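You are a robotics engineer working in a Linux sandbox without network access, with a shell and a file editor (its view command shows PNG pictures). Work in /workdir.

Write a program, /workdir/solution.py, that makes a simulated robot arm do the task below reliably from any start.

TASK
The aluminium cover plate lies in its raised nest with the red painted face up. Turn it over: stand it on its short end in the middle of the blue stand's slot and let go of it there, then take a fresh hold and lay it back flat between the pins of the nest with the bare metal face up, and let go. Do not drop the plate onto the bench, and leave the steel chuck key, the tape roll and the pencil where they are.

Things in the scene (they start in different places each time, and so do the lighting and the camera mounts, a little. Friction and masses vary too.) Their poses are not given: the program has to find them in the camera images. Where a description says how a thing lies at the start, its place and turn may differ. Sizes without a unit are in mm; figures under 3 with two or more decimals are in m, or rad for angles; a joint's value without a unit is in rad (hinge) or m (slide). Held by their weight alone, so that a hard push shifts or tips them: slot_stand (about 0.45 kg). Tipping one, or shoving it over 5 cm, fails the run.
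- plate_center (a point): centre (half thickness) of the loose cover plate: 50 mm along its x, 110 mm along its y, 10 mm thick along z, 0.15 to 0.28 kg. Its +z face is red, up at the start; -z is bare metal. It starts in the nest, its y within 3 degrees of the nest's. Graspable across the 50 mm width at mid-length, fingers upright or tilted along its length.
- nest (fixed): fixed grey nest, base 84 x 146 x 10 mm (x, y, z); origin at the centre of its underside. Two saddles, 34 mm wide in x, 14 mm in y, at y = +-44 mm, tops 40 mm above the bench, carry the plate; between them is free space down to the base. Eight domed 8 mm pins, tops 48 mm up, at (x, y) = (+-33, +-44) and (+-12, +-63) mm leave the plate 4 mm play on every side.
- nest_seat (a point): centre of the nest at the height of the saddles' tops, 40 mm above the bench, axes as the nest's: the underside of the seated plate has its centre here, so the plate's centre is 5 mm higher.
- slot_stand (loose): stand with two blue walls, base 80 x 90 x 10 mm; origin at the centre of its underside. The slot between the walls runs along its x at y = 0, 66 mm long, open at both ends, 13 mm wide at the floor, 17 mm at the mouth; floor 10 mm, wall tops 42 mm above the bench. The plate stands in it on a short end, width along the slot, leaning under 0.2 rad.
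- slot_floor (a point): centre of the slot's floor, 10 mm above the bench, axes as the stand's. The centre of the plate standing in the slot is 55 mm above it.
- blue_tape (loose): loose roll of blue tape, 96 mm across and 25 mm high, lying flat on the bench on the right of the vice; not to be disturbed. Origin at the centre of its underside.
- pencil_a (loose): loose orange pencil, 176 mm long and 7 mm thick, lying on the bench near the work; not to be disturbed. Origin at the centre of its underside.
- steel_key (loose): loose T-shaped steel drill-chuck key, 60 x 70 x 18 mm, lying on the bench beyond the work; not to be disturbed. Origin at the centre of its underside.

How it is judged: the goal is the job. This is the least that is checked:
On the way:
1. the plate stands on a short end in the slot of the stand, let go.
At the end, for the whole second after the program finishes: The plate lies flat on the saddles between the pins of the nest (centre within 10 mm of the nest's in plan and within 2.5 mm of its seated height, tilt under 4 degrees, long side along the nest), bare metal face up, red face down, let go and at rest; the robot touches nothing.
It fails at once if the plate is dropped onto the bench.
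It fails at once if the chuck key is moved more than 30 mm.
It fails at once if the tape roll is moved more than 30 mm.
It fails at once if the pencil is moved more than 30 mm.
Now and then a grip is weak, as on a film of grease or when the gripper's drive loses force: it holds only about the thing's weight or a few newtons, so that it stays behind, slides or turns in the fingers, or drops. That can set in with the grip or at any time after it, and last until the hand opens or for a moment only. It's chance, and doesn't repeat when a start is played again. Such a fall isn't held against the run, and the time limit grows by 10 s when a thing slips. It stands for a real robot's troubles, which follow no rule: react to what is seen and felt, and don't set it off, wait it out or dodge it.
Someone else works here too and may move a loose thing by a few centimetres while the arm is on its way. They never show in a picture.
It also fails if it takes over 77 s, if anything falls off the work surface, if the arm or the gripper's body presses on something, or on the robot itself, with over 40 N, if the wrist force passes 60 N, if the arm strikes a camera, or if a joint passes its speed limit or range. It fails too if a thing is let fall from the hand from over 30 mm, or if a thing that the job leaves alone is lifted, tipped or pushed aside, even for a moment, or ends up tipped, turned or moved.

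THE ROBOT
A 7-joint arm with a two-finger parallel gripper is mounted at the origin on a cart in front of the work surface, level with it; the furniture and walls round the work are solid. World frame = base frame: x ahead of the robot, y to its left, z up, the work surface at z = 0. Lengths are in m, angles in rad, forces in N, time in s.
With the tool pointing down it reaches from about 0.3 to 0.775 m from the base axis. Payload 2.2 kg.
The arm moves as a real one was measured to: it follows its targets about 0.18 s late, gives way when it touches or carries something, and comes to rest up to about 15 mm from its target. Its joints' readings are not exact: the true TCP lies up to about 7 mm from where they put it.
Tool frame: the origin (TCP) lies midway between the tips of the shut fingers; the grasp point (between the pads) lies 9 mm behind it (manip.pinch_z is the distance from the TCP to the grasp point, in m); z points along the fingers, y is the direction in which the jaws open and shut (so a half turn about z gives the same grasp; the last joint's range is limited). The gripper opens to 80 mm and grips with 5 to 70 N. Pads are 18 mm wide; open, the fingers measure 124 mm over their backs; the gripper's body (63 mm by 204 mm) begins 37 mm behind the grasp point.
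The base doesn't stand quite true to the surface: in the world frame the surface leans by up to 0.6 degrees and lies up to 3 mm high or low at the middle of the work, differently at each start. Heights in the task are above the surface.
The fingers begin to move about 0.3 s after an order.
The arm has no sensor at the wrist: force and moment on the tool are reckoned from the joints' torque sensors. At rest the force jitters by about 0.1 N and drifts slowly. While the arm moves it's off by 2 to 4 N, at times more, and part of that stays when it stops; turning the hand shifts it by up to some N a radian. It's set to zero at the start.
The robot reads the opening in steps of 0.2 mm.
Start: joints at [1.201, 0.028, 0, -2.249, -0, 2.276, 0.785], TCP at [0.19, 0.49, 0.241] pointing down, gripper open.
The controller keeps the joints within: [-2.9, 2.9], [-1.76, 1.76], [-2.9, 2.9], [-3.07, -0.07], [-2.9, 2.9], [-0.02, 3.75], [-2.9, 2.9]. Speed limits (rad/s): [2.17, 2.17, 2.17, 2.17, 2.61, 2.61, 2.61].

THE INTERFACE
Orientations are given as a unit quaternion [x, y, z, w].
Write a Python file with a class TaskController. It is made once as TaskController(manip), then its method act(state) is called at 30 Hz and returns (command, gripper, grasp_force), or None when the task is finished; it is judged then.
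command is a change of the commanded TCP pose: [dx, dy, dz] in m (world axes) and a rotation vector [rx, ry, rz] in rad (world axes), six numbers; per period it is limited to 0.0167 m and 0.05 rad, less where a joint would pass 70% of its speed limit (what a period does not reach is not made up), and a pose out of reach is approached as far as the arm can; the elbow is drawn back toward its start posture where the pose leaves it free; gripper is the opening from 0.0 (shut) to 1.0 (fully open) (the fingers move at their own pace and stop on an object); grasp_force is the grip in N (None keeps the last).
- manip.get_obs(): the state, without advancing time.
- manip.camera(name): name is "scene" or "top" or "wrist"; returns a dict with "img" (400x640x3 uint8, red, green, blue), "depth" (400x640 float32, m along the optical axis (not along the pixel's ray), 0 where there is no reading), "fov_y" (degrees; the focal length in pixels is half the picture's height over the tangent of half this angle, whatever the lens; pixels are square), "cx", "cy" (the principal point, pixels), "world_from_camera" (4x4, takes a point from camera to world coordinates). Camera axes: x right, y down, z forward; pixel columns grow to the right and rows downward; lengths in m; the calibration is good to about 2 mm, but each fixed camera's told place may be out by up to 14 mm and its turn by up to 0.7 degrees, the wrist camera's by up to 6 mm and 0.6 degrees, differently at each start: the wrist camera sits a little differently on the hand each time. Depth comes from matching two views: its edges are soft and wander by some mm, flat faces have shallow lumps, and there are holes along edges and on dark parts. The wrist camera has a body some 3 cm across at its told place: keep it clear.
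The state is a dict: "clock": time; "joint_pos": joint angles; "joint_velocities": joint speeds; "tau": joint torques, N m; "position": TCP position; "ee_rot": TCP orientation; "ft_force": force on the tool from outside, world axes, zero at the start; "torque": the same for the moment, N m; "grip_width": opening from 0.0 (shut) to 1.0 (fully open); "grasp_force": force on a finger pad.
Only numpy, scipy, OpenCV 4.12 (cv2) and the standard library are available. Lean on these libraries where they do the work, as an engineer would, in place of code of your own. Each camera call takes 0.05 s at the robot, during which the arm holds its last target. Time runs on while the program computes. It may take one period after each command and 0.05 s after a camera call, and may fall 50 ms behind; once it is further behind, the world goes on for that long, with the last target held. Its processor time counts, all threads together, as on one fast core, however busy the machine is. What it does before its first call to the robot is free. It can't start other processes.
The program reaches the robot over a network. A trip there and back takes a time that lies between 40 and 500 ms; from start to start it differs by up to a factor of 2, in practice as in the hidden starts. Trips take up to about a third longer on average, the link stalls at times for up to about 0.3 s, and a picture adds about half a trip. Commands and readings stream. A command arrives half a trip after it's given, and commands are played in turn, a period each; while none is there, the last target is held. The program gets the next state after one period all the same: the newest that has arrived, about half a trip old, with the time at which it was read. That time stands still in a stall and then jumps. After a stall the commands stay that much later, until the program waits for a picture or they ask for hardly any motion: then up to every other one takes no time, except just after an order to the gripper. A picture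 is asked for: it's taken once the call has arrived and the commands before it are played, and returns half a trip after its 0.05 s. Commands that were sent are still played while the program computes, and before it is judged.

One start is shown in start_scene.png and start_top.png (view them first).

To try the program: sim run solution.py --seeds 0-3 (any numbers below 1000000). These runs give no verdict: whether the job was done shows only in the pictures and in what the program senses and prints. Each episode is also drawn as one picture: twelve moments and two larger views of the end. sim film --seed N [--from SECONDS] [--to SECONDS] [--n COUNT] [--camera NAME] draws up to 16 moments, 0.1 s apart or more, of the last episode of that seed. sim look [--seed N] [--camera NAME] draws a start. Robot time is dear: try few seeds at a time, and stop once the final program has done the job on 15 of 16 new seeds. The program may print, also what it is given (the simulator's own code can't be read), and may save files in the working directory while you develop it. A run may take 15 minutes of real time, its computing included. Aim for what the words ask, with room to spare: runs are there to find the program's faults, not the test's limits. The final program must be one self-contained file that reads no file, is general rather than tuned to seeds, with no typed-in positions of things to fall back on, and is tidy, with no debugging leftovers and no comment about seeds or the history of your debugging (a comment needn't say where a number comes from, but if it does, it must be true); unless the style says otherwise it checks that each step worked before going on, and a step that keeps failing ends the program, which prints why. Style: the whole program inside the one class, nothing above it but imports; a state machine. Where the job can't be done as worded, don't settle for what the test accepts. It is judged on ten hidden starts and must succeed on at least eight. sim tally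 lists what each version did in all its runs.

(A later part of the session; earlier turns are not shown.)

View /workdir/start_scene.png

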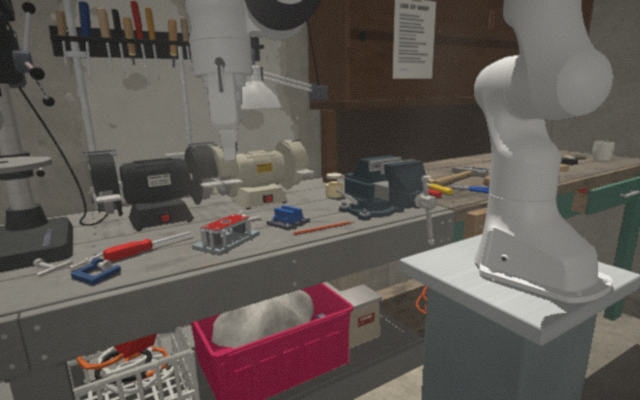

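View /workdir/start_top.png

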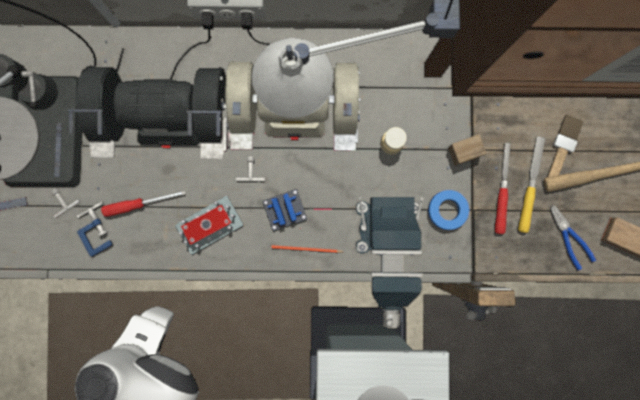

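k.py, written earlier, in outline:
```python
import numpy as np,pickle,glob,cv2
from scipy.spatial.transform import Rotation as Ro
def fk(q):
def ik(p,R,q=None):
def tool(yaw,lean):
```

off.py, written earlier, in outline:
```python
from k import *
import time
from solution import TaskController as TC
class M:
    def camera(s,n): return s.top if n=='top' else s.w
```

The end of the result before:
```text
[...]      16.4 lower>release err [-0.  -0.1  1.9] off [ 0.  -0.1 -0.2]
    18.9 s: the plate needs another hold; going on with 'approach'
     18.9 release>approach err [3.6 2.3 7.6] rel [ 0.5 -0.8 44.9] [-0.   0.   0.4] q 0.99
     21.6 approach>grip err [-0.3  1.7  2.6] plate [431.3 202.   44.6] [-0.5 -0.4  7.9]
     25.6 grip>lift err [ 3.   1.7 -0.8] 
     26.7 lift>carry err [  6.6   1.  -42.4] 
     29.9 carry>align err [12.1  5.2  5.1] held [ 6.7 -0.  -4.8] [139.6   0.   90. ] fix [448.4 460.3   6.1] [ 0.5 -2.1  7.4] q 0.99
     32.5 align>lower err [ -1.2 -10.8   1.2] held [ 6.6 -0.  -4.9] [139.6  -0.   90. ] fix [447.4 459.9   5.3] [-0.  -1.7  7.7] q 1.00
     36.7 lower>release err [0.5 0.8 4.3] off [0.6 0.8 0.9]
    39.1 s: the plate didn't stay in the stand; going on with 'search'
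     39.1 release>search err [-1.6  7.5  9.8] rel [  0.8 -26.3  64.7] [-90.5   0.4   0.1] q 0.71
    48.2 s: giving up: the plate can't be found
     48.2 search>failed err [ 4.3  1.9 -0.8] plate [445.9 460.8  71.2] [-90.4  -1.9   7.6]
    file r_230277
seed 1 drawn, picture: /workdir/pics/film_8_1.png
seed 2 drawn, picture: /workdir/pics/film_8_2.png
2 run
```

```bash
cd /workdir; cat > vw.py <<'E'
from k import *
import sys
log,pics=pickle.load(open('d/%s.pkl'%sys.argv[1],'rb'))
print([(i,p['state'],round(p['obs']['clock'],1)) for i,p in enumerate(pics)])
rows=[]
for i in map(int,sys.argv[2:]):
    c=pics[i]['c'];P=pts(c);h=cv2.applyColorMap(np.clip((P[...,2]+.01)/.16*255,0,255).astype('u1'),cv2.COLORMAP_TURBO);h[c['depth']==0]=0
    rows.append(np.hstack([c['img'][...,::-1],h]))
if rows: cv2.imwrite('d/f.png',np.vstack(rows))
E
python3 vw.py r_230277 8 9 10 11; cp d/f.png d/f1.png; python3 vw.py r_230265 11 12 13 14
```

View /workdir/d/f1.png

View /workdir/d/f.png

View /workdir/pics/film_8_2.png

```text
[(0, 'locate', 0.0), (1, 'locate', 0.0), (2, 'survey', 3.2), (3, 'approach', 5.6), (4, 'carry', 11.9), (5, 'align', 13.7), (6, 'release', 18.9), (7, 'approach', 21.6), (8, 'carry', 29.9), (9, 'align', 32.5), (10, 'release', 39.1), (11, 'search', 41.6), (12, 'search', 43.8), (13, 'search', 46.3), (14, 'search', 48.2)]
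[(0, 'locate', 0.0), (1, 'locate', 0.0), (2, 'survey', 2.6), (3, 'approach', 4.7), (4, 'carry', 11.1), (5, 'align', 12.5), (6, 'release', 17.3), (7, 'approach', 19.9), (8, 'carry', 27.9), (9, 'align', 30.3), (10, 'release', 37.0), (11, 'approach', 40.8), (12, 'carry', 48.8), (13, 'align', 50.3), (14, 'release', 55.4)]
```

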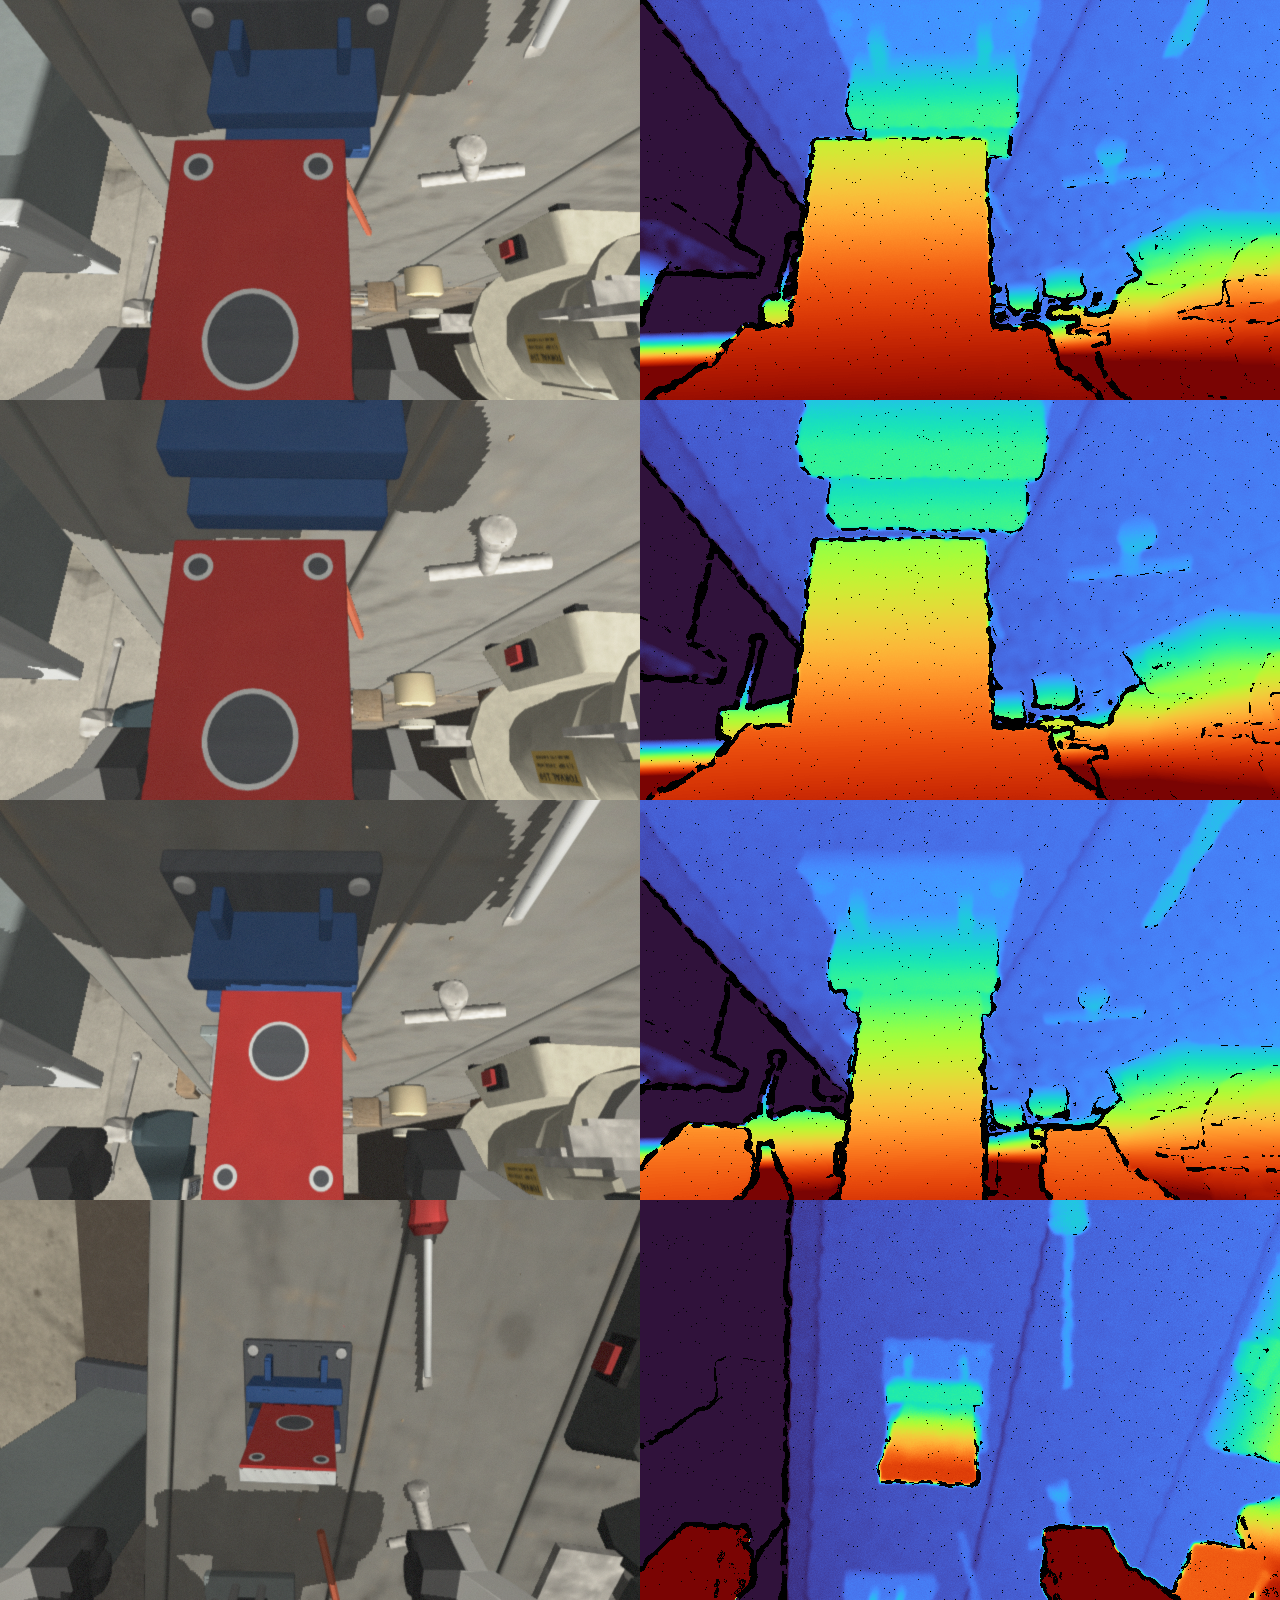

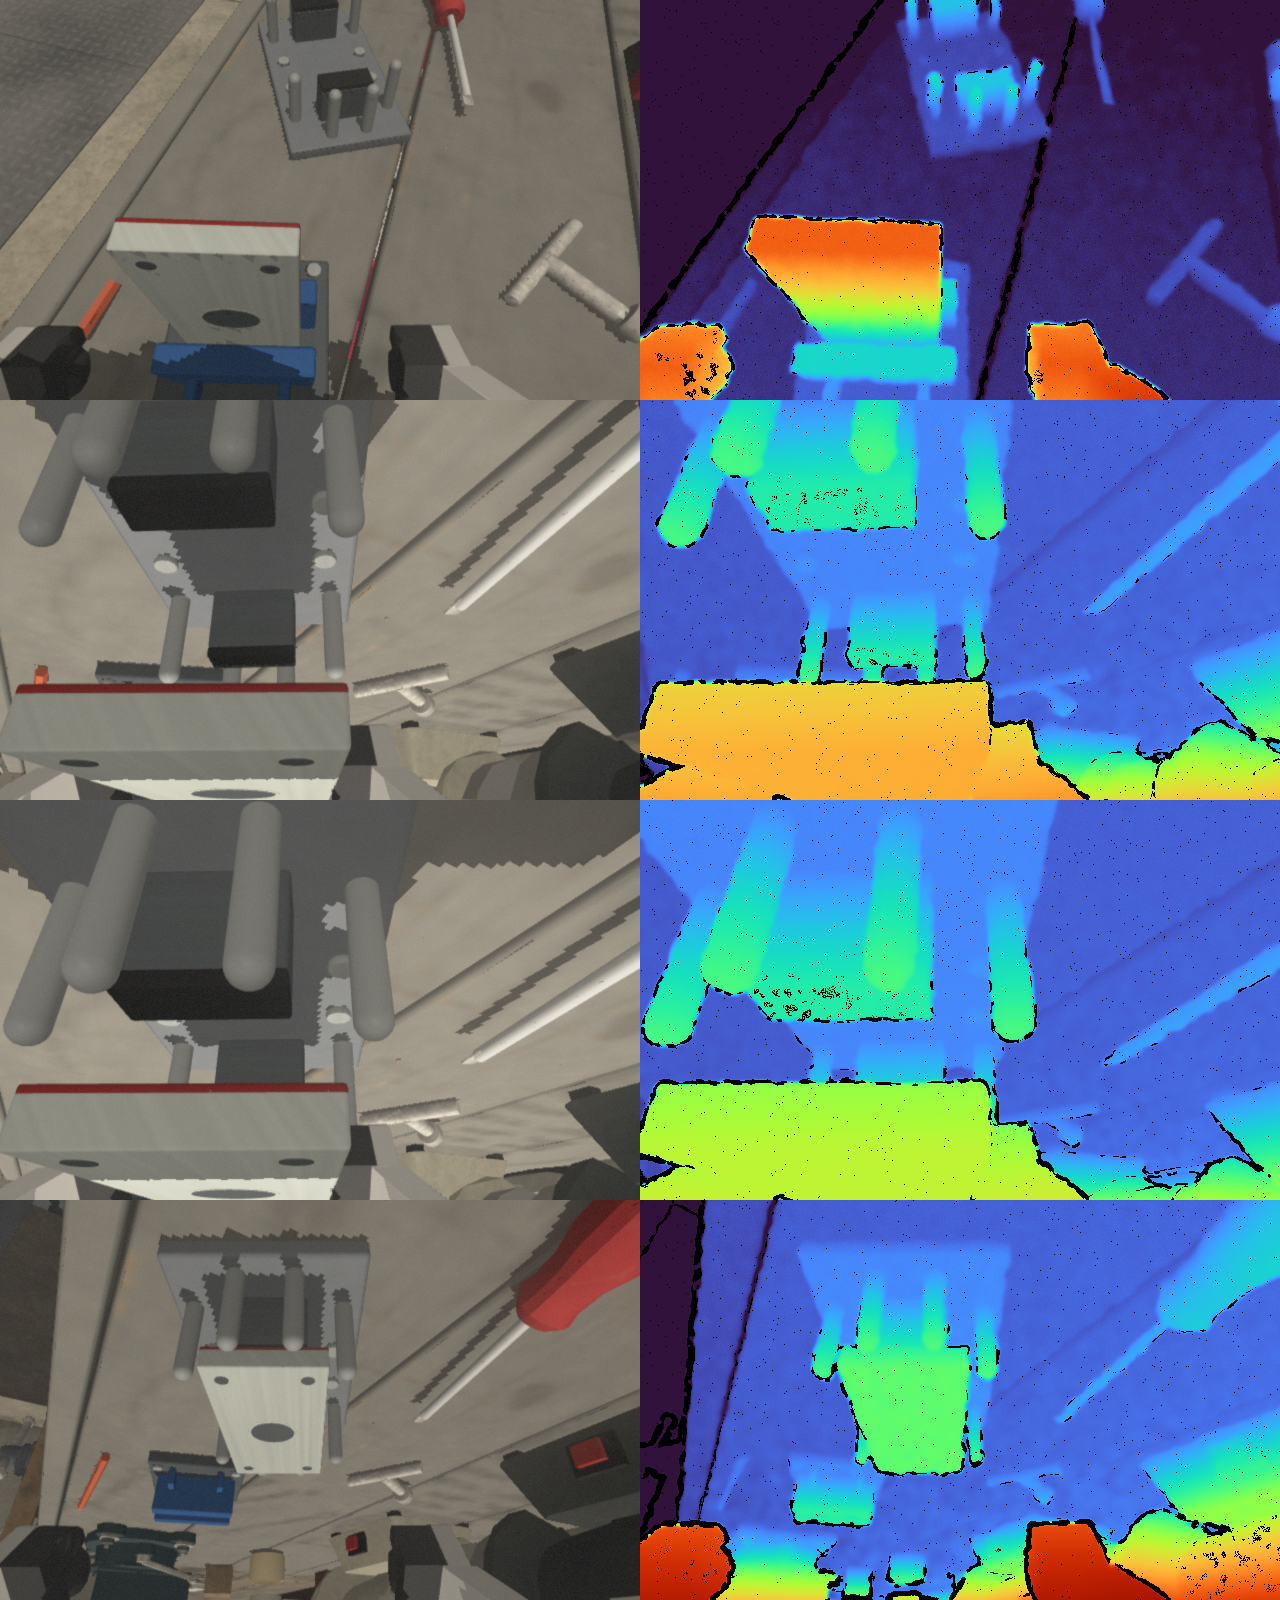

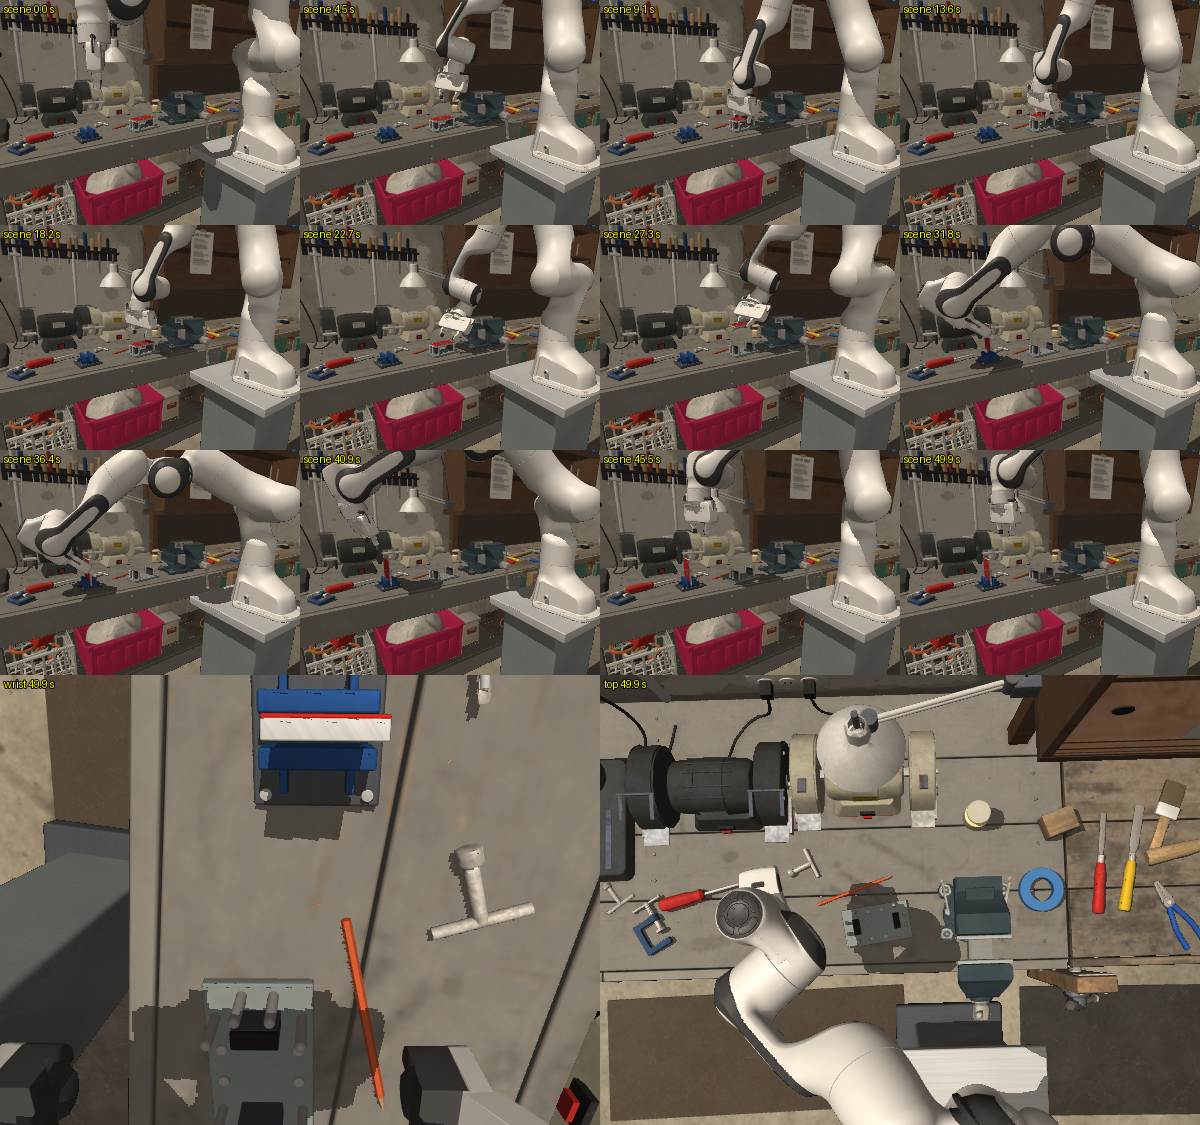

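```bash
cd /workdir; cat > rp.py <<'E'
from off import *
def load(name):
    log,pics=pickle.load(open('d/%s.pkl'%name,'rb'));return log,pics
def ctl(p):
    m=M();m.w=p['c'];c=TC(m);c.obs=p['obs'];c.plate=p['plate'];c.held=p['held'];c.fixtures={k:v.copy() for k,v in p['fix'].items()};c.goal=p['goal'];c.camera_mount=p['mount'];c.camera_shift=p['shift'];c.look();return c
def trace(c):
    for n in('fit','between_edges','flush_with_end','agreement'):
        def w(*a,f=getattr(c,n),n=n):
            r=f(*a);print('    ',n,show(r) if n!='agreement' else r);return r
        setattr(c,n,w)
def plog(log,a,b,k=3):
    for s,st,ref,ex,foc,op in log[::k]:
        if a<st['clock']<b:
            T=TC.pose(st['position'],Ro.from_quat(st['ee_rot']).as_rotvec())
            print('%.2f %-7s'%(st['clock'],s),(TC.apply(ref,foc)*1000).round(0),'e',((TC.apply(T,foc)-TC.apply(ex,foc))*1000).round(1),(TC.difference(T,ex)[3:]*1000).round(0),st['joint_pos'].round(2),st['ft_force'].round(1),'%.1f %.0f'%(st['grip_width']*80,st['grasp_force']))
E
python3 - <<'E'
from rp import *
log,pics=load('r_230277')
c=ctl(pics[10]);trace(c);print(show(c.plate));c.fit_plate(c.plate)
c=ctl(pics[2]);c.plate=pics[3]['plate'];c.fixtures=pics[3]['fix']
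P=c.view['points'][::3];P=P[~c.inside(P,c.plate,c.PLATE_HALF+.005)]
g=c.grasp_pose(-1,1,c.SLANT,.008,0)
for nm,p in(('cloud',P),('out',c.outline('nest')),('st',c.outline('stand'))):
    x,y,z=c.apply(np.linalg.inv(c.plate@g),p).T
    f=(abs(x) < 0.0105) & (abs(y) > 0.024) & (abs(y) < .06) & (z < 0.001);b=(abs(x) < 0.033) & (abs(y) < 0.105) & (z < -0.043)
    print(nm,f.sum(),b.sum(),np.c_[x,y,z][f|b][:4])
plog(log,21.5,39.5)
E
```

```text
[445.9 460.8  71.2] rot [-90.4  -1.9   7.6]
     fit [447.6 467.1  69.8] rot [-80.1  -5.    7.2]
     between_edges [447.6 467.1  69.8] rot [-80.1  -5.    7.2]
     flush_with_end [447.6 467.1  69.8] rot [-80.1  -5.    7.2]
     fit [448.  467.3  69.3] rot [-81.2  -5.1   7.6]
     between_edges [448.  467.3  69.3] rot [-81.2  -5.1   7.6]
     flush_with_end [448.  467.3  69.3] rot [-81.2  -5.1   7.6]
     agreement 0.5318042090328683
cloud 53 944 [[ 0.0227 -0.0431 -0.1342]
 [ 0.022  -0.0423 -0.1333]
 [ 0.0224 -0.0403 -0.1339]
 [ 0.0224 -0.0387 -0.134 ]]
out 0 0 []
st 0 0 []
21.57 approach [439. 171.  79.] e [-0.6  2.   2.5] [ -8. -11.  20.] [ 0.09  0.3   0.11 -2.42  1.14  2.41 -1.75] [ 0.1 -0.9 -0.4] 80.0 0
21.98 grip    [438. 172.  76.] e [ 0.3 -0.3 -0.1] [-4. -5. 10.] [ 0.07  0.31  0.12 -2.42  1.14  2.41 -1.75] [ 1.1 -2.6 -0.5] 80.0 0
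22.08 grip    [436. 174.  70.] e [ 0.4 -0.3 -0.2] [-3. -5. 10.] [ 0.07  0.31  0.13 -2.42  1.14  2.41 -1.75] [ 1.5 -2.9 -0.8] 80.0 0
22.16 grip    [435. 174.  69.] e [ 0.7 -0.5  0.7] [-2. -6. 10.] [ 0.07  0.31  0.13 -2.42  1.14  2.41 -1.75] [ 0.9 -2.5 -0.4] 80.0 0
22.29 grip    [435. 175.  68.] e [ 1.4 -0.7  3.3] [ 3. -8. 12.] [ 0.07  0.31  0.13 -2.42  1.14  2.41 -1.75] [ 1.2 -1.4  0.8] 80.0 0
22.40 grip    [435. 177.  66.] e [0.8 0.3 3.7] [ 8. -6. 13.] [ 0.07  0.32  0.13 -2.42  1.14  2.41 -1.75] [ 1.5 -3.3 -0.2] 80.0 0
22.50 grip    [434. 180.  62.] e [-0.4  1.2  2. ] [ 9. -3. 14.] [ 0.07  0.32  0.14 -2.42  1.15  2.41 -1.75] [-0.4 -2.2 -1.2] 80.0 0
22.59 grip    [434. 183.  58.] e [-1.2  1.1  1.3] [ 8. -1. 14.] [ 0.07  0.33  0.14 -2.42  1.15  2.42 -1.75] [-0.3 -3.3 -1.7] 80.0 0
22.70 grip    [433. 187.  53.] e [-1.5  0.3  1.6] [ 8.  1. 11.] [ 0.07  0.34  0.15 -2.42  1.15  2.42 -1.75] [ 0.9 -1.2  1.1] 80.0 0
22.79 grip    [433. 191.  49.] e [-1.3 -0.7  2.7] [7. 3. 8.] [ 0.06  0.34  0.16 -2.41  1.16  2.43 -1.75] [ 0.4 -1.   1. ] 80.0 0
22.89 grip    [432. 194.  44.] e [-1.2 -1.   3.4] [5. 5. 4.] [ 0.06  0.35  0.16 -2.41  1.17  2.44 -1.75] [ 0.9 -1.   0.6] 80.0 0
22.97 grip    [432. 197.  41.] e [-1.  -1.9  4.7] [5. 6. 2.] [ 0.06  0.36  0.17 -2.41  1.18  2.45 -1.76] [-0.4 -0.2  0.4] 80.0 0
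23.10 grip    [432. 199.  38.] e [-1.1 -0.5  3.2] [ 4.  8. -1.] [ 0.06  0.38  0.18 -2.4   1.19  2.46 -1.76] [-1.  -1.   0.5] 80.0 0
23.19 grip    [432. 200.  38.] e [-1.  -0.6  3. ] [ 3.  8. -1.] [ 0.06  0.39  0.19 -2.4   1.2   2.47 -1.77] [-0.3 -1.8  0.1] 80.0 0
23.29 grip    [432. 200.  38.] e [-1.   0.   1.6] [ 3.  8. -1.] [ 0.06  0.41  0.2  -2.39  1.21  2.48 -1.78] [-0.8 -0.   1.1] 80.0 0
23.40 grip    [432. 200.  38.] e [-1.   1.2 -0.7] [ 3.  9. -1.] [ 0.06  0.42  0.21 -2.38  1.22  2.49 -1.78] [-1.  -0.6  0.4] 80.0 0
23.48 grip    [432. 200.  38.] e [-0.9  1.7 -2.1] [ 3.  9. -0.] [ 0.06  0.43  0.21 -2.38  1.22  2.5  -1.79] [-0.1 -3.   0.8] 80.0 0
23.59 grip    [432. 200.  38.] e [-0.5  2.2 -3.3] [2. 8. 1.] [ 0.06  0.44  0.22 -2.37  1.23  2.5  -1.79] [-0.5 -0.6  0.7] 80.0 0
23.69 grip    [432. 200.  38.] e [ 0.1  2.1 -3.3] [1. 7. 1.] [ 0.06  0.44  0.22 -2.37  1.23  2.51 -1.79] [-0.6 -0.8  0.4] 80.0 0
23.79 grip    [432. 200.  38.] e [ 0.7  1.9 -2.9] [ 2.  6. -0.] [ 0.06  0.44  0.22 -2.37  1.23  2.51 -1.79] [-1.5 -1.5  0.9] 80.0 0
23.90 grip    [432. 200.  38.] e [ 1.3  1.5 -2.6] [ 2.  5. -1.] [ 0.06  0.44  0.22 -2.37  1.23  2.51 -1.79] [-0.5 -0.9  2.4] 80.0 0
24.00 grip    [432. 200.  38.] e [ 1.6  1.1 -2.4] [ 3.  4. -2.] [ 0.05  0.44  0.22 -2.37  1.23  2.51 -1.79] [0.1 0.1 1.3] 80.0 0
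24.10 grip    [432. 200.  38.] e [ 1.9  0.8 -2.3] [ 3.  3. -3.] [ 0.05  0.44  0.23 -2.37  1.23  2.51 -1.79] [ 0.1 -0.1  1.8] 80.0 0
24.20 grip    [432. 200.  38.] e [ 2.1  0.7 -2.1] [ 4.  3. -3.] [ 0.05  0.44  0.23 -2.37  1.23  2.51 -1.79] [ 0.8 -0.   1.5] 80.0 0
24.28 grip    [432. 200.  38.] e [ 2.3  0.7 -2. ] [ 4.  2. -4.] [ 0.05  0.44  0.23 -2.37  1.23  2.51 -1.79] [ 0.9 -0.3  1.3] 80.0 0
24.40 grip    [432. 200.  38.] e [ 2.4  0.8 -1.8] [ 4.  2. -4.] [ 0.04  0.44  0.23 -2.37  1.23  2.51 -1.79] [ 0.8 -0.9  1. ] 80.0 0
24.48 grip    [432. 200.  38.] e [ 2.5  0.9 -1.7] [ 5.  1. -4.] [ 0.04  0.44  0.24 -2.37  1.23  2.51 -1.79] [ 0.8 -0.5  0.9] 80.0 0
24.59 grip    [432. 200.  38.] e [ 2.6  1.1 -1.6] [ 5.  1. -4.] [ 0.04  0.44  0.24 -2.37  1.23  2.51 -1.79] [ 1.1 -0.9  1.3] 80.0 0
24.69 grip    [432. 200.  38.] e [ 2.7  1.2 -1.5] [ 5.  0. -5.] [ 0.04  0.44  0.24 -2.37  1.23  2.51 -1.79] [ 1.2 -1.5  1.3] 80.0 0
24.78 grip    [432. 200.  38.] e [ 2.8  1.3 -1.4] [ 5. -0. -5.] [ 0.04  0.44  0.24 -2.37  1.23  2.51 -1.79] [ 0.4 -1.5  1.2] 80.0 0
24.90 grip    [432. 200.  38.] e [ 2.9  1.4 -1.2] [ 6. -0. -5.] [ 0.03  0.44  0.24 -2.37  1.23  2.51 -1.79] [ 1.  -2.   1.6] 80.0 0
24.99 grip    [432. 200.  38.] e [ 3.   1.4 -1.1] [ 6. -1. -5.] [ 0.03  0.44  0.25 -2.37  1.23  2.52 -1.79] [ 1.  -2.   1.4] 80.0 0
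25.06 grip    [432. 200.  38.] e [ 3.1  1.5 -1.1] [ 6. -1. -5.] [ 0.03  0.44  0.25 -2.37  1.23  2.52 -1.79] [ 0.9 -1.9  0.6] 80.0 0
25.19 grip    [432. 200.  38.] e [ 3.2  1.5 -1. ] [ 6. -2. -6.] [ 0.03  0.44  0.25 -2.37  1.23  2.52 -1.79] [ 1.1 -1.7  0.1] 80.0 0
25.28 grip    [432. 200.  38.] e [ 3.3  1.5 -0.9] [ 7. -2. -6.] [ 0.03  0.44  0.25 -2.37  1.23  2.52 -1.79] [ 1.  -1.5 -0.4] 78.8 0
25.40 grip    [432. 200.  38.] e [ 3.4  1.5 -0.8] [ 7. -2. -6.] [ 0.03  0.44  0.25 -2.37  1.23  2.52 -1.79] [ 0.8 -1.5 -0.4] 69.4 0
25.49 grip    [432. 200.  38.] e [ 3.4  1.5 -0.8] [ 7. -2. -6.] [ 0.03  0.44  0.25 -2.37  1.23  2.52 -1.79] [ 0.3 -1.5 -0. ] 60.4 0
25.60 grip    [432. 200.  38.] e [ 3.   1.7 -0.8] [ 7. -2. -6.] [ 0.02  0.44  0.25 -2.37  1.23  2.52 -1.8 ] [ 0.2 -2.1  3. ] 49.7 8
25.68 lift    [432. 200.  38.] e [ 3.1  1.7 -0.8] [ 7. -2. -6.] [ 0.02  0.44  0.25 -2.37  1.23  2.52 -1.8 ] [-0.3 -1.8 -1. ] 49.2 60
25.80 lift    [432. 200.  43.] e [ 3.1  1.7 -0.8] [ 7. -2. -6.] [ 0.02  0.44  0.25 -2.37  1.23  2.52 -1.8 ] [ 0.1 -1.8 -0.9] 49.2 60
25.89 lift    [432. 200.  51.] e [ 3.1  1.7 -0.9] [ 7. -2. -6.] [ 0.02  0.44  0.26 -2.37  1.23  2.52 -1.8 ] [ 0.5 -1.6 -0.9] 49.2 60
26.00 lift    [432. 200.  63.] e [ 3.1  1.7 -2.4] [ 7. -3. -6.] [ 0.02  0.44  0.26 -2.37  1.23  2.52 -1.8 ] [ 0.9 -1.5 -0.8] 49.2 60
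26.09 lift    [432. 200.  74.] e [ 3.1  1.7 -6.9] [ 7. -3. -6.] [ 0.02  0.44  0.26 -2.37  1.23  2.52 -1.8 ] [ 1.1 -1.6 -1.3] 49.2 60
26.17 lift    [432. 200.  86.] e [  3.1   1.7 -14.4] [ 7. -3. -6.] [ 0.02  0.44  0.26 -2.37  1.23  2.52 -1.8 ] [ 1.1 -1.9 -2. ] 49.2 60
26.29 lift    [432. 200.  97.] e [  3.2   1.4 -22.9] [ 7. -4. -6.] [ 0.02  0.44  0.26 -2.37  1.23  2.52 -1.8 ] [-0.4 -1.7 -5.5] 49.2 60
26.37 lift    [432. 200. 108.] e [  3.8   0.7 -30.3] [  5. -11.  -3.] [ 0.02  0.43  0.26 -2.38  1.22  2.52 -1.8 ] [-1.3 -1.3 -4.7] 49.2 60
26.37 lift    [432. 200. 116.] e [  3.8   0.7 -41.2] [  5. -11.  -3.] [ 0.02  0.43  0.26 -2.38  1.22  2.52 -1.8 ] [-1.3 -1.3 -4.7] 49.2 60
26.60 lift    [432. 200. 118.] e [  6.7   0.6 -28.2] [  6. -29.   8.] [ 0.02  0.36  0.26 -2.4   1.19  2.5  -1.76] [-0.8 -1.9 -4.5] 49.2 60
26.68 carry   [424. 255. 125.] e [  6.6   1.1 -27.4] [  7. -32.   9.] [ 0.02  0.33  0.26 -2.41  1.18  2.48 -1.74] [ 1.2 -1.5 -2.8] 49.2 60
26.80 carry   [424. 257. 125.] e [  6.6   2.  -17.5] [  8. -35.  11.] [ 0.02  0.28  0.26 -2.42  1.15  2.46 -1.7 ] [ 0.1  0.1 -2.5] 49.2 60
26.90 carry   [423. 265. 126.] e [ 6.   2.6 -9. ] [  8. -35.  12.] [ 0.02  0.25  0.26 -2.43  1.14  2.45 -1.68] [ 0.5 -1.2 -2.6] 49.2 60
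26.99 carry   [423. 279. 126.] e [ 5.2  2.  -1.7] [ 11. -35.  12.] [ 0.02  0.22  0.26 -2.44  1.12  2.43 -1.65] [ 0.1  0.4 -4.5] 49.2 60
27.09 carry   [423. 295. 127.] e [ 3.9 -1.9  3.9] [ 28. -31.  12.] [ 0.02  0.2   0.25 -2.45  1.11  2.42 -1.64] [-0.2 -0.8 -3.9] 49.2 60
27.19 carry   [423. 310. 128.] e [  2.5 -10.6   6.8] [ 66. -22.  12.] [ 0.02  0.18  0.25 -2.46  1.11  2.42 -1.62] [ 0.9 -0.6 -4.1] 49.2 60
27.27 carry   [423. 324. 128.] e [  1.3 -22.    7.8] [117.  -9.  13.] [ 0.02  0.17  0.25 -2.46  1.09  2.42 -1.6 ] [-0.9 -2.3 -3.5] 49.2 60
27.39 carry   [423. 338. 127.] e [ -0.  -30.3   8.4] [146.   9.  18.] [ 0.04  0.16  0.25 -2.46  1.04  2.44 -1.53] [ 2.2 -3.2 -3.2] 49.2 60
27.50 carry   [423. 352. 126.] e [ -1.7 -32.6   7.7] [147.  21.  26.] [ 0.09  0.14  0.26 -2.46  0.94  2.49 -1.4 ] [ 1.8 -0.8 -1.5] 49.2 60
27.60 carry   [423. 366. 125.] e [ -5.3 -30.9   8. ] [141.  27.  35.] [ 0.14  0.13  0.27 -2.46  0.82  2.54 -1.25] [-0.1 -2.  -3.2] 49.2 60
27.70 carry   [423. 379. 122.] e [-10.2 -28.2   9.5] [137.  30.  43.] [ 0.19  0.11  0.28 -2.46  0.68  2.58 -1.07] [-0.6  0.3 -3.6] 49.2 60
27.80 carry   [423. 392. 119.] e [-14.1 -26.9  11.8] [138.  31.  48.] [ 0.24  0.11  0.28 -2.45  0.52  2.59 -0.88] [ 0.7  0.9 -3. ] 49.2 60
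27.90 carry   [423. 404. 116.] e [-15.7 -27.   14.6] [142.  26.  49.] [ 0.28  0.11  0.28 -2.43  0.35  2.59 -0.7 ] [ 1.  -0.8 -4.1] 49.2 60
27.98 carry   [423. 416. 112.] e [-17.3 -30.6  18.3] [167.  25.  50.] [ 0.31  0.11  0.28 -2.41  0.23  2.57 -0.56] [ 0.5  0.2 -2.5] 49.2 60
28.10 carry   [423. 428. 107.] e [-20.8 -27.6  22.6] [152.  22.  49.] [ 0.37  0.12  0.27 -2.36  0.04  2.51 -0.36] [ 0.1 -1.8 -2.7] 49.2 60
28.20 carry   [423. 440. 102.] e [-22.9 -27.9  25.5] [156.  24.  46.] [ 0.42  0.15  0.25 -2.3  -0.08  2.43 -0.22] [ 0.3 -1.  -1. ] 49.2 60
28.30 carry   [424. 451.  97.] e [-24.  -28.2  27.5] [159.  28.  43.] [ 0.48  0.18  0.24 -2.23 -0.17  2.35 -0.11] [ 0.3 -0.6 -3.8] 49.2 60
28.36 carry   [424. 463.  91.] e [-24.3 -33.4  30.1] [196.  36.  41.] [ 0.51  0.21  0.23 -2.19 -0.22  2.29 -0.05] [ 0.7 -1.5 -0.7] 49.2 60
28.50 carry   [424. 474.  86.] e [-24.1 -28.8  29.2] [166.  37.  34.] [ 0.6   0.29  0.21 -2.06 -0.31  2.15  0.06] [-0.3 -1.8 -2.9] 49.2 60
28.58 carry   [424. 484.  80.] e [-23.8 -30.8  30.3] [182.  42.  31.] [ 0.65  0.34  0.19 -1.98 -0.35  2.07  0.11] [ 0.5  0.5 -2.7] 49.2 60
28.70 carry   [424. 492.  77.] e [-23.  -29.   29.4] [171.  45.  27.] [ 0.72  0.43  0.17 -1.86 -0.39  1.94  0.16] [ 1.4 -1.6 -2.2] 49.2 60
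28.80 carry   [425. 494.  76.] e [-22.2 -29.   28.9] [171.  48.  23.] [ 0.78  0.51  0.15 -1.75 -0.42  1.83  0.19] [ 1.3 -1.4 -0.3] 49.2 60
28.88 carry   [425. 494.  76.] e [-21.4 -29.7  28.4] [175.  51.  21.] [ 0.83  0.58  0.13 -1.64 -0.44  1.74  0.21] [ 1.2  0.4 -2.9] 49.2 60
29.00 carry   [425. 494.  76.] e [-22.7 -27.3  21.7] [125.  54.  19.] [ 0.89  0.69  0.11 -1.49 -0.47  1.6   0.22] [ 0.5  0.7 -1.4] 49.2 60
29.10 carry   [425. 494.  76.] e [-24.9 -26.3  11.7] [71. 57. 16.] [ 0.93  0.79  0.09 -1.37 -0.48  1.5   0.22] [ 1.1 -1.4 -2. ] 49.2 60
29.19 carry   [425. 494.  76.] e [-22.  -19.8   4.3] [44. 44. 11.] [ 0.97  0.86  0.06 -1.26 -0.49  1.44  0.22] [ 0.1 -0.7 -4.1] 49.2 60
29.29 carry   [425. 494.  76.] e [-16.6 -11.3   2.1] [35. 25.  5.] [ 1.    0.92  0.04 -1.17 -0.49  1.4   0.22] [-1.2  1.4 -4. ] 49.2 60
29.40 carry   [425. 494.  76.] e [-10.6  -6.1   4. ] [29.  4. -3.] [ 1.01  0.96  0.02 -1.1  -0.49  1.36  0.22] [-1.8  0.4 -2.7] 49.2 60
29.48 carry   [425. 494.  76.] e [-6.  -3.7  6.1] [25. -7. -7.] [ 1.02  0.99  0.01 -1.05 -0.49  1.34  0.21] [-0.5 -1.1 -2. ] 49.2 60
29.59 carry   [425. 494.  76.] e [ 1.8 -0.3  8.5] [ 16. -19. -11.] [ 1.03  1.03 -0.02 -0.97 -0.49  1.31  0.2 ] [-0.7  1.6 -2.6] 49.2 60
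29.70 carry   [425. 494.  76.] e [7.8 2.3 8.7] [  8. -27. -13.] [ 1.04  1.08 -0.04 -0.9  -0.49  1.28  0.18] [ 1.3  0.4 -3.1] 49.2 60
29.79 carry   [425. 494.  76.] e [10.7  3.8  7.3] [  4. -30. -15.] [ 1.05  1.11 -0.05 -0.85 -0.48  1.26  0.17] [-0.7 -0.1 -2.6] 49.2 60
29.89 align   [425. 494.  76.] e [12.2  5.2  5.1] [  1. -30. -15.] [ 1.06  1.13 -0.07 -0.81 -0.47  1.25  0.16] [-1.5 -0.2 -3.9] 49.2 60
30.40 align   [425. 493.  75.] e [ 6.3 10.4 -0.5] [ -1. -22. -10.] [ 1.08  1.16 -0.11 -0.77 -0.43  1.24  0.14] [ 0.4  0.7 -2.3] 49.2 60
30.48 align   [427. 490.  74.] e [ 6.  10.6 -0.5] [ -2. -23. -10.] [ 1.08  1.16 -0.11 -0.77 -0.43  1.24  0.14] [ 0.2  0.2 -2.1] 49.2 60
30.59 align   [430. 485.  72.] e [ 6.  10.6 -0.3] [ -2. -22. -10.] [ 1.08  1.16 -0.11 -0.77 -0.43  1.24  0.14] [ 0.1  0.3 -2.4] 49.2 60
30.63 align   [434. 479.  69.] e [ 5.3 11.7  0.1] [ -2. -21. -12.] [ 1.08  1.16 -0.11 -0.77 -0.43  1.24  0.14] [-0.2 -0.  -2.2] 49.2 60
30.63 align   [438. 472.  67.] e [ 3.4 14.7  1.4] [ -3. -18. -14.] [ 1.08  1.16 -0.11 -0.77 -0.43  1.24  0.14] [-0.2 -0.  -2.2] 49.2 60
30.89 align   [442. 466.  64.] e [ 4.9 15.1 -1.8] [ -2. -18.  -7.] [ 1.09  1.14 -0.13 -0.83 -0.42  1.28  0.14] [-0.1  0.7 -2.2] 49.2 60
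30.99 align   [445. 462.  62.] e [ 3.1 17.2 -0.4] [ -6. -13.  -9.] [ 1.09  1.13 -0.13 -0.85 -0.42  1.29  0.14] [ 0.1 -0.6 -2.6] 49.2 60
31.09 align   [446. 459.  61.] e [ 0.1 20.9  2.1] [ -8.  -7. -11.] [ 1.09  1.12 -0.14 -0.88 -0.42  1.31  0.14] [-0.1  1.1 -2.1] 49.2 60
31.19 align   [446. 459.  61.] e [-1.1 23.6  3. ] [ -7.  -4. -10.] [ 1.09  1.1  -0.14 -0.91 -0.42  1.33  0.14] [-1.1  2.  -3. ] 49.2 60
31.29 align   [446. 459.  61.] e [-0.2 22.9  2.3] [-6. -3. -7.] [ 1.09  1.08 -0.15 -0.96 -0.42  1.36  0.14] [ 0.1  1.6 -2. ] 49.2 60
31.40 align   [446. 459.  61.] e [ 2.6 18.1  0.1] [-5. -3. -3.] [ 1.09  1.05 -0.16 -1.01 -0.42  1.4   0.14] [ 0.2  3.5 -2.8] 49.2 60
31.48 align   [446. 459.  61.] e [ 4.5 13.8 -1.5] [-5. -3. -1.] [ 1.09  1.04 -0.17 -1.05 -0.42  1.42  0.14] [ 1.4  1.6 -3. ] 49.2 60
31.60 align   [446. 459.  61.] e [ 6.9  5.9 -3.5] [-5. -2.  1.] [ 1.09  1.01 -0.18 -1.1  -0.42  1.46  0.14] [ 0.5  1.6 -3.4] 49.2 60
31.67 align   [446. 459.  61.] e [ 7.4  2.5 -4. ] [-5. -1.  1.] [ 1.09  1.   -0.18 -1.13 -0.42  1.47  0.14] [-0.5  1.  -1.4] 49.2 60
31.80 align   [446. 459.  61.] e [ 7.7 -3.7 -4.6] [-4.  1.  3.] [ 1.09  0.98 -0.19 -1.17 -0.42  1.49  0.14] [ 0.9  2.6 -3.7] 49.2 60
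31.89 align   [446. 459.  61.] e [ 7.4 -7.4 -4.5] [-4.  3.  4.] [ 1.09  0.96 -0.19 -1.2  -0.42  1.51  0.14] [ 0.2  2.4 -3.6] 49.2 60
31.99 align   [446. 459.  61.] e [  6.5 -10.6  -4. ] [-5.  4.  5.] [ 1.09  0.95 -0.2  -1.22 -0.42  1.52  0.14] [-0.4  1.5 -4.3] 49.2 60
32.10 align   [446. 459.  61.] e [  5.  -12.7  -3. ] [-6.  5.  7.] [ 1.1   0.94 -0.2  -1.24 -0.42  1.52  0.14] [ 0.2  0.6 -4.7] 49.2 60
32.20 align   [446. 459.  61.] e [  3.3 -13.4  -1.8] [-7.  5. 10.] [ 1.1   0.93 -0.2  -1.25 -0.42  1.53  0.14] [ 0.2  1.1 -3.6] 49.2 60
32.30 align   [446. 459.  61.] e [  1.5 -13.2  -0.4] [-8.  5. 12.] [ 1.11  0.93 -0.21 -1.26 -0.42  1.53  0.14] [ 1.4  1.3 -4.3] 49.2 60
32.38 align   [446. 459.  61.] e [  0.3 -12.4   0.4] [-8.  5. 14.] [ 1.11  0.92 -0.21 -1.26 -0.42  1.53  0.14] [ 1.6  0.4 -3.7] 49.2 60
32.48 align   [446. 459.  61.] e [ -1.2 -10.8   1.1] [-7.  5. 15.] [ 1.11  0.92 -0.21 -1.26 -0.42  1.53  0.14] [-2.3 -0.2 -2.6] 49.2 60
33.08 lower   [446. 459.  60.] e [-7.4 -5.5  1.4] [-1.  7. 15.] [ 1.13  0.92 -0.22 -1.26 -0.4   1.53  0.14] [ 0.3  0.5 -1.7] 49.2 60
33.18 lower   [446. 459.  56.] e [-7.4 -5.5  1.5] [-0.  7. 15.] [ 1.13  0.92 -0.22 -1.26 -0.4   1.53  0.14] [-0.2  0.5 -2.1] 49.2 60
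33.28 lower   [446. 459.  54.] e [-7.3 -5.5  1.9] [ 0.  7. 14.] [ 1.13  0.92 -0.22 -1.26 -0.4   1.53  0.14] [-0.5  0.3 -2.2] 49.2 60
33.38 lower   [446. 459.  54.] e [-6.9 -5.5  3.7] [ 3.  5. 12.] [ 1.13  0.92 -0.22 -1.26 -0.4   1.53  0.14] [-0.7  0.2 -2.7] 49.2 60
33.48 lower   [446. 459.  54.] e [-6.2 -5.3  5.7] [7. 3. 9.] [ 1.13  0.92 -0.23 -1.26 -0.4   1.53  0.14] [-0.9  0.3 -2.8] 49.2 60
33.57 lower   [446. 459.  54.] e [-5.3 -4.7  5.7] [10.  1.  8.] [ 1.13  0.93 -0.23 -1.25 -0.4   1.53  0.14] [-1.2  1.1 -2.3] 49.2 60
33.68 lower   [446. 459.  54.] e [-4.1 -3.8  3.8] [11. -1.  6.] [ 1.13  0.94 -0.23 -1.24 -0.39  1.53  0.14] [ 0.3 -1.2 -1.9] 49.2 60
33.77 lower   [446. 459.  54.] e [-3.1 -3.1  2.4] [10. -3.  5.] [ 1.13  0.95 -0.23 -1.23 -0.39  1.52  0.14] [ 0.8  0.3 -1.2] 49.2 60
33.88 lower   [446. 459.  54.] e [-2.1 -2.3  1. ] [10. -4.  3.] [ 1.13  0.96 -0.23 -1.22 -0.39  1.52  0.14] [-0.3 -0.7 -2.5] 49.2 60
33.97 lower   [446. 459.  54.] e [-1.3 -1.6  0.1] [ 9. -6.  1.] [ 1.13  0.96 -0.23 -1.21 -0.39  1.52  0.14] [ 0.6 -1.4 -4.2] 49.2 60
34.06 lower   [446. 459.  54.] e [-0.7 -1.  -0.5] [ 8. -7. -0.] [ 1.13  0.97 -0.24 -1.2  -0.39  1.51  0.14] [ 1.9 -0.5 -3.2] 49.2 60
34.16 lower   [446. 459.  54.] e [-0.1 -0.4 -0.7] [ 7. -8. -2.] [ 1.13  0.98 -0.24 -1.19 -0.38  1.51  0.14] [ 0.6 -0.9 -4.4] 49.2 60
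34.27 lower   [446. 459.  54.] e [ 0.3  0.1 -0.8] [ 7. -9. -4.] [ 1.13  0.98 -0.24 -1.19 -0.38  1.51  0.14] [ 1.1 -1.1 -4. ] 49.2 60
34.35 lower   [446. 459.  53.] e [ 0.6  0.4 -0.7] [ 6. -9. -6.] [ 1.13  0.98 -0.24 -1.18 -0.38  1.5   0.14] [ 1.  -0.3 -4.1] 49.2 60
34.47 lower   [446. 459.  51.] e [ 0.9  0.7 -0.5] [ 6. -9. -7.] [ 1.13  0.98 -0.24 -1.18 -0.38  1.5   0.14] [ 1.6 -0.5 -4.3] 49.2 60
34.58 lower   [446. 459.  49.] e [ 1.   0.9 -0.1] [  6. -10.  -8.] [ 1.13  0.99 -0.24 -1.17 -0.38  1.5   0.14] [ 1.1 -0.4 -4.4] 49.2 60
34.67 lower   [446. 459.  46.] e [0.9 0.9 0.7] [  6. -10.  -9.] [ 1.13  0.99 -0.24 -1.17 -0.38  1.5   0.14] [ 0.6  0.  -4.5] 49.2 60
34.77 lower   [446. 459.  44.] e [0.8 0.9 1.7] [ 5. -9. -9.] [ 1.13  0.99 -0.24 -1.17 -0.38  1.5   0.14] [-0.3 -0.4 -4.3] 49.2 60
34.88 lower   [446. 459.  41.] e [0.4 0.6 2.7] [ 4. -9. -9.] [ 1.13  0.99 -0.24 -1.17 -0.38  1.5   0.14] [-0.2 -1.3 -3.6] 49.2 60
34.98 lower   [446. 459.  39.] e [-0.1  0.3  3.4] [ 3. -7. -9.] [ 1.13  0.99 -0.24 -1.17 -0.38  1.5   0.14] [-0.4 -0.1 -2.8] 49.2 60
35.06 lower   [446. 459.  36.] e [-0.6 -0.2  3.9] [  1.  -6. -10.] [ 1.13  1.   -0.24 -1.17 -0.37  1.5   0.14] [-0.2 -0.5 -2.9] 49.2 60
35.17 lower   [446. 459.  34.] e [-1.2 -1.   3.5] [ -2.  -4. -10.] [ 1.13  1.   -0.24 -1.17 -0.37  1.5   0.14] [-0.6  1.  -3. ] 49.2 60
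35.28 lower   [446. 459.  31.] e [-1.6 -1.5  3.4] [ -5.  -3. -10.] [ 1.13  1.01 -0.24 -1.17 -0.37  1.5   0.14] [ 1.6  0.4 -2.2] 49.2 60
35.36 lower   [446. 459.  29.] e [-1.8 -1.9  4.2] [ -7.  -2. -10.] [ 1.13  1.01 -0.24 -1.16 -0.37  1.5   0.14] [ 1.7 -0.1 -3.8] 49.2 60
35.48 lower   [446. 459.  26.] e [-2.1 -2.2  4.1] [ -9.  -1. -11.] [ 1.13  1.02 -0.24 -1.16 -0.37  1.5   0.14] [-0.1  0.2 -2.4] 49.2 60
35.58 lower   [447. 459.  24.] e [-2.3 -2.4  4.3] [-10.   0. -11.] [ 1.13  1.02 -0.24 -1.16 -0.37  1.5   0.14] [ 1.  -0.1 -3.7] 49.2 60
35.67 lower   [447. 459.  21.] e [-2.3 -2.3  5. ] [-11.   0. -11.] [ 1.13  1.03 -0.24 -1.15 -0.37  1.5   0.14] [ 2.8  0.3 -3. ] 49.2 60
35.77 lower   [447. 459.  19.] e [-2.1 -2.   4.9] [-11.   0. -10.] [ 1.13  1.03 -0.25 -1.15 -0.37  1.5   0.14] [ 2.1  1.5 -2.1] 49.2 60
35.88 lower   [447. 459.  16.] e [-1.9 -1.5  4.8] [-10.   0.  -8.] [ 1.13  1.04 -0.25 -1.15 -0.37  1.5   0.14] [ 1.3  0.  -2.9] 49.2 60
35.98 lower   [447. 459.  14.] e [-1.6 -1.1  4.8] [-10.   0.  -7.] [ 1.13  1.05 -0.25 -1.14 -0.36  1.51  0.14] [ 1.3  1.1 -2.9] 49.2 60
36.05 lower   [447. 459.  12.] e [-1.4 -0.9  5.6] [-9. -0. -6.] [ 1.13  1.05 -0.25 -1.14 -0.36  1.51  0.14] [ 0.2  1.3 -3. ] 49.2 60
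36.17 lower   [447. 459.  10.] e [-1.1 -0.4  5. ] [-8. -0. -5.] [ 1.13  1.06 -0.25 -1.14 -0.36  1.51  0.14] [-1.3  1.9 -2.4] 49.2 60
36.26 lower   [447. 459.  10.] e [-0.9 -0.1  5.4] [-8. -1. -4.] [ 1.13  1.06 -0.25 -1.13 -0.36  1.52  0.14] [-0.6  0.7 -2.2] 49.2 60
36.38 lower   [447. 459.  10.] e [-0.6  0.2  4.4] [-7. -1. -2.] [ 1.13  1.07 -0.25 -1.13 -0.36  1.52  0.14] [-3.2  1.3 -1.3] 49.2 60
36.48 lower   [447. 459.  13.] e [-0.   0.7  5.6] [-6. -2. -2.] [ 1.13  1.07 -0.25 -1.13 -0.36  1.52  0.14] [-3.1  0.1  1. ] 49.2 60
36.58 lower   [447. 459.  13.] e [0.3 0.8 6.2] [-6. -3. -2.] [ 1.13  1.07 -0.25 -1.13 -0.36  1.52  0.14] [-2.3 -0.5  0.4] 49.2 60
36.67 lower   [447. 459.  13.] e [0.5 0.8 5.3] [-6. -3. -2.] [ 1.13  1.07 -0.25 -1.13 -0.36  1.52  0.14] [-2.3 -0.7  0.2] 49.2 60
36.78 release [447. 459.  13.] e [0.6 0.9 4.8] [-5. -3. -2.] [ 1.13  1.07 -0.25 -1.13 -0.36  1.52  0.14] [-1.5 -0.4 -0.9] 49.2 60
36.84 release [447. 459.  13.] e [0.7 0.9 4.6] [-5. -3. -2.] [ 1.13  1.07 -0.25 -1.13 -0.36  1.52  0.14] [-1.8 -0.2 -1.2] 49.2 60
36.97 release [447. 459.  13.] e [1.  1.  4.4] [-4. -3. -2.] [ 1.13  1.07 -0.25 -1.13 -0.36  1.52  0.14] [-1.5 -0.3 -0.7] 49.2 60
37.08 release [447. 459.  13.] e [1.2 1.  4.4] [-4. -3. -2.] [ 1.13  1.07 -0.25 -1.13 -0.36  1.52  0.14] [-1.2 -0.3 -0.7] 49.2 60
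37.16 release [447. 459.  13.] e [1.3 1.1 4.3] [-3. -3. -2.] [ 1.13  1.07 -0.25 -1.13 -0.36  1.52  0.14] [-0.9 -0.  -0.6] 49.2 60
37.26 release [447. 459.  13.] e [1.4 1.1 4.3] [-3. -3. -1.] [ 1.13  1.07 -0.25 -1.13 -0.36  1.52  0.14] [-0.5  0.8 -0.5] 49.5 30
37.37 release [447. 459.  13.] e [1.8 1.  4.4] [-3. -3. -1.] [ 1.13  1.07 -0.25 -1.13 -0.36  1.52  0.14] [-0.2  0.8  0.4] 56.7 0
37.47 release [447. 459.  13.] e [2.2 0.9 4.5] [-3. -3. -0.] [ 1.13  1.07 -0.26 -1.13 -0.36  1.53  0.14] [-0.4  1.7  0.3] 66.4 0
37.58 release [446. 452.  69.] e [2.2 1.1 4.5] [-2. -3.  0.] [ 1.13  1.07 -0.26 -1.13 -0.36  1.53  0.14] [-0.3  1.2  1.2] 76.9 0
37.59 release [446. 455.  72.] e [2.2 1.1 4.5] [-2. -3.  0.] [ 1.13  1.07 -0.26 -1.13 -0.36  1.53  0.14] [-0.4  0.7  1.2] 77.8 0
37.59 release [445. 462.  77.] e [2.2 1.  4.4] [-2. -3.  0.] [ 1.13  1.07 -0.26 -1.13 -0.36  1.53  0.14] [-0.4  0.7  1.2] 77.8 0
37.87 release [444. 470.  85.] e [2.4 0.2 3.3] [-1. -3.  1.] [ 1.13  1.07 -0.26 -1.13 -0.36  1.53  0.14] [0.5 0.3 1.6] 80.0 0
37.97 release [442. 478.  92.] e [ 2.9 -3.   0.4] [-0. -3.  0.] [ 1.13  1.07 -0.26 -1.13 -0.36  1.53  0.14] [0.1 0.5 1.6] 80.0 0
38.05 release [441. 487.  99.] e [ 3.6 -8.5 -4.5] [ 0. -3.  0.] [ 1.14  1.07 -0.26 -1.13 -0.36  1.53  0.14] [0.4 0.7 0.9] 80.0 0
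38.18 release [440. 493. 105.] e [  4.  -14.  -10.1] [ 3. -2.  1.] [ 1.14  1.07 -0.26 -1.12 -0.35  1.53  0.14] [ 0.6 -0.6 -1.8] 80.0 0
38.27 release [439. 496. 107.] e [  4.6 -17.8 -13.6] [ 8. -3.  4.] [ 1.14  1.07 -0.26 -1.11 -0.35  1.52  0.13] [-0.  -1.5 -1.3] 80.0 0
38.38 release [439. 497. 108.] e [  4.1 -18.9 -12.5] [11. -3.  4.] [ 1.14  1.07 -0.26 -1.08 -0.35  1.5   0.13] [-0.6 -0.1 -1.4] 80.0 0
38.48 release [439. 497. 108.] e [  2.9 -16.7  -7.9] [12. -3.  3.] [ 1.15  1.08 -0.26 -1.04 -0.34  1.47  0.12] [ 0.1 -0.9 -1.4] 80.0 0
38.56 release [439. 497. 108.] e [  1.6 -13.   -2.8] [13. -3.  3.] [ 1.15  1.1  -0.26 -0.99 -0.34  1.43  0.11] [0.7 0.2 0.1] 80.0 0
38.67 release [439. 497. 108.] e [-0.4 -5.4  5. ] [12. -2.  1.] [ 1.15  1.12 -0.26 -0.92 -0.33  1.38  0.1 ] [ 0.3  0.4 -0.4] 80.0 0
38.78 release [439. 497. 108.] e [-2.   0.3  9.3] [11. -1.  1.] [ 1.15  1.15 -0.26 -0.85 -0.33  1.34  0.09] [ 1.4  2.  -0.7] 80.0 0
38.88 release [439. 497. 108.] e [-3.1  4.2 11. ] [ 7. -1.  1.] [ 1.15  1.18 -0.26 -0.79 -0.33  1.31  0.08] [ 0.2  0.3 -0. ] 80.0 0
38.97 release [439. 497. 108.] e [-3.6  6.5 12. ] [ 2. -1. -2.] [ 1.15  1.21 -0.27 -0.73 -0.32  1.28  0.08] [ 0.2  2.7 -0.6] 80.0 0
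39.07 release [439. 497. 108.] e [-2.2  7.4 12.4] [  0.   2. -12.] [ 1.15  1.26 -0.3  -0.65 -0.29  1.24  0.06] [-0.2  1.1 -0.9] 80.0 0
```

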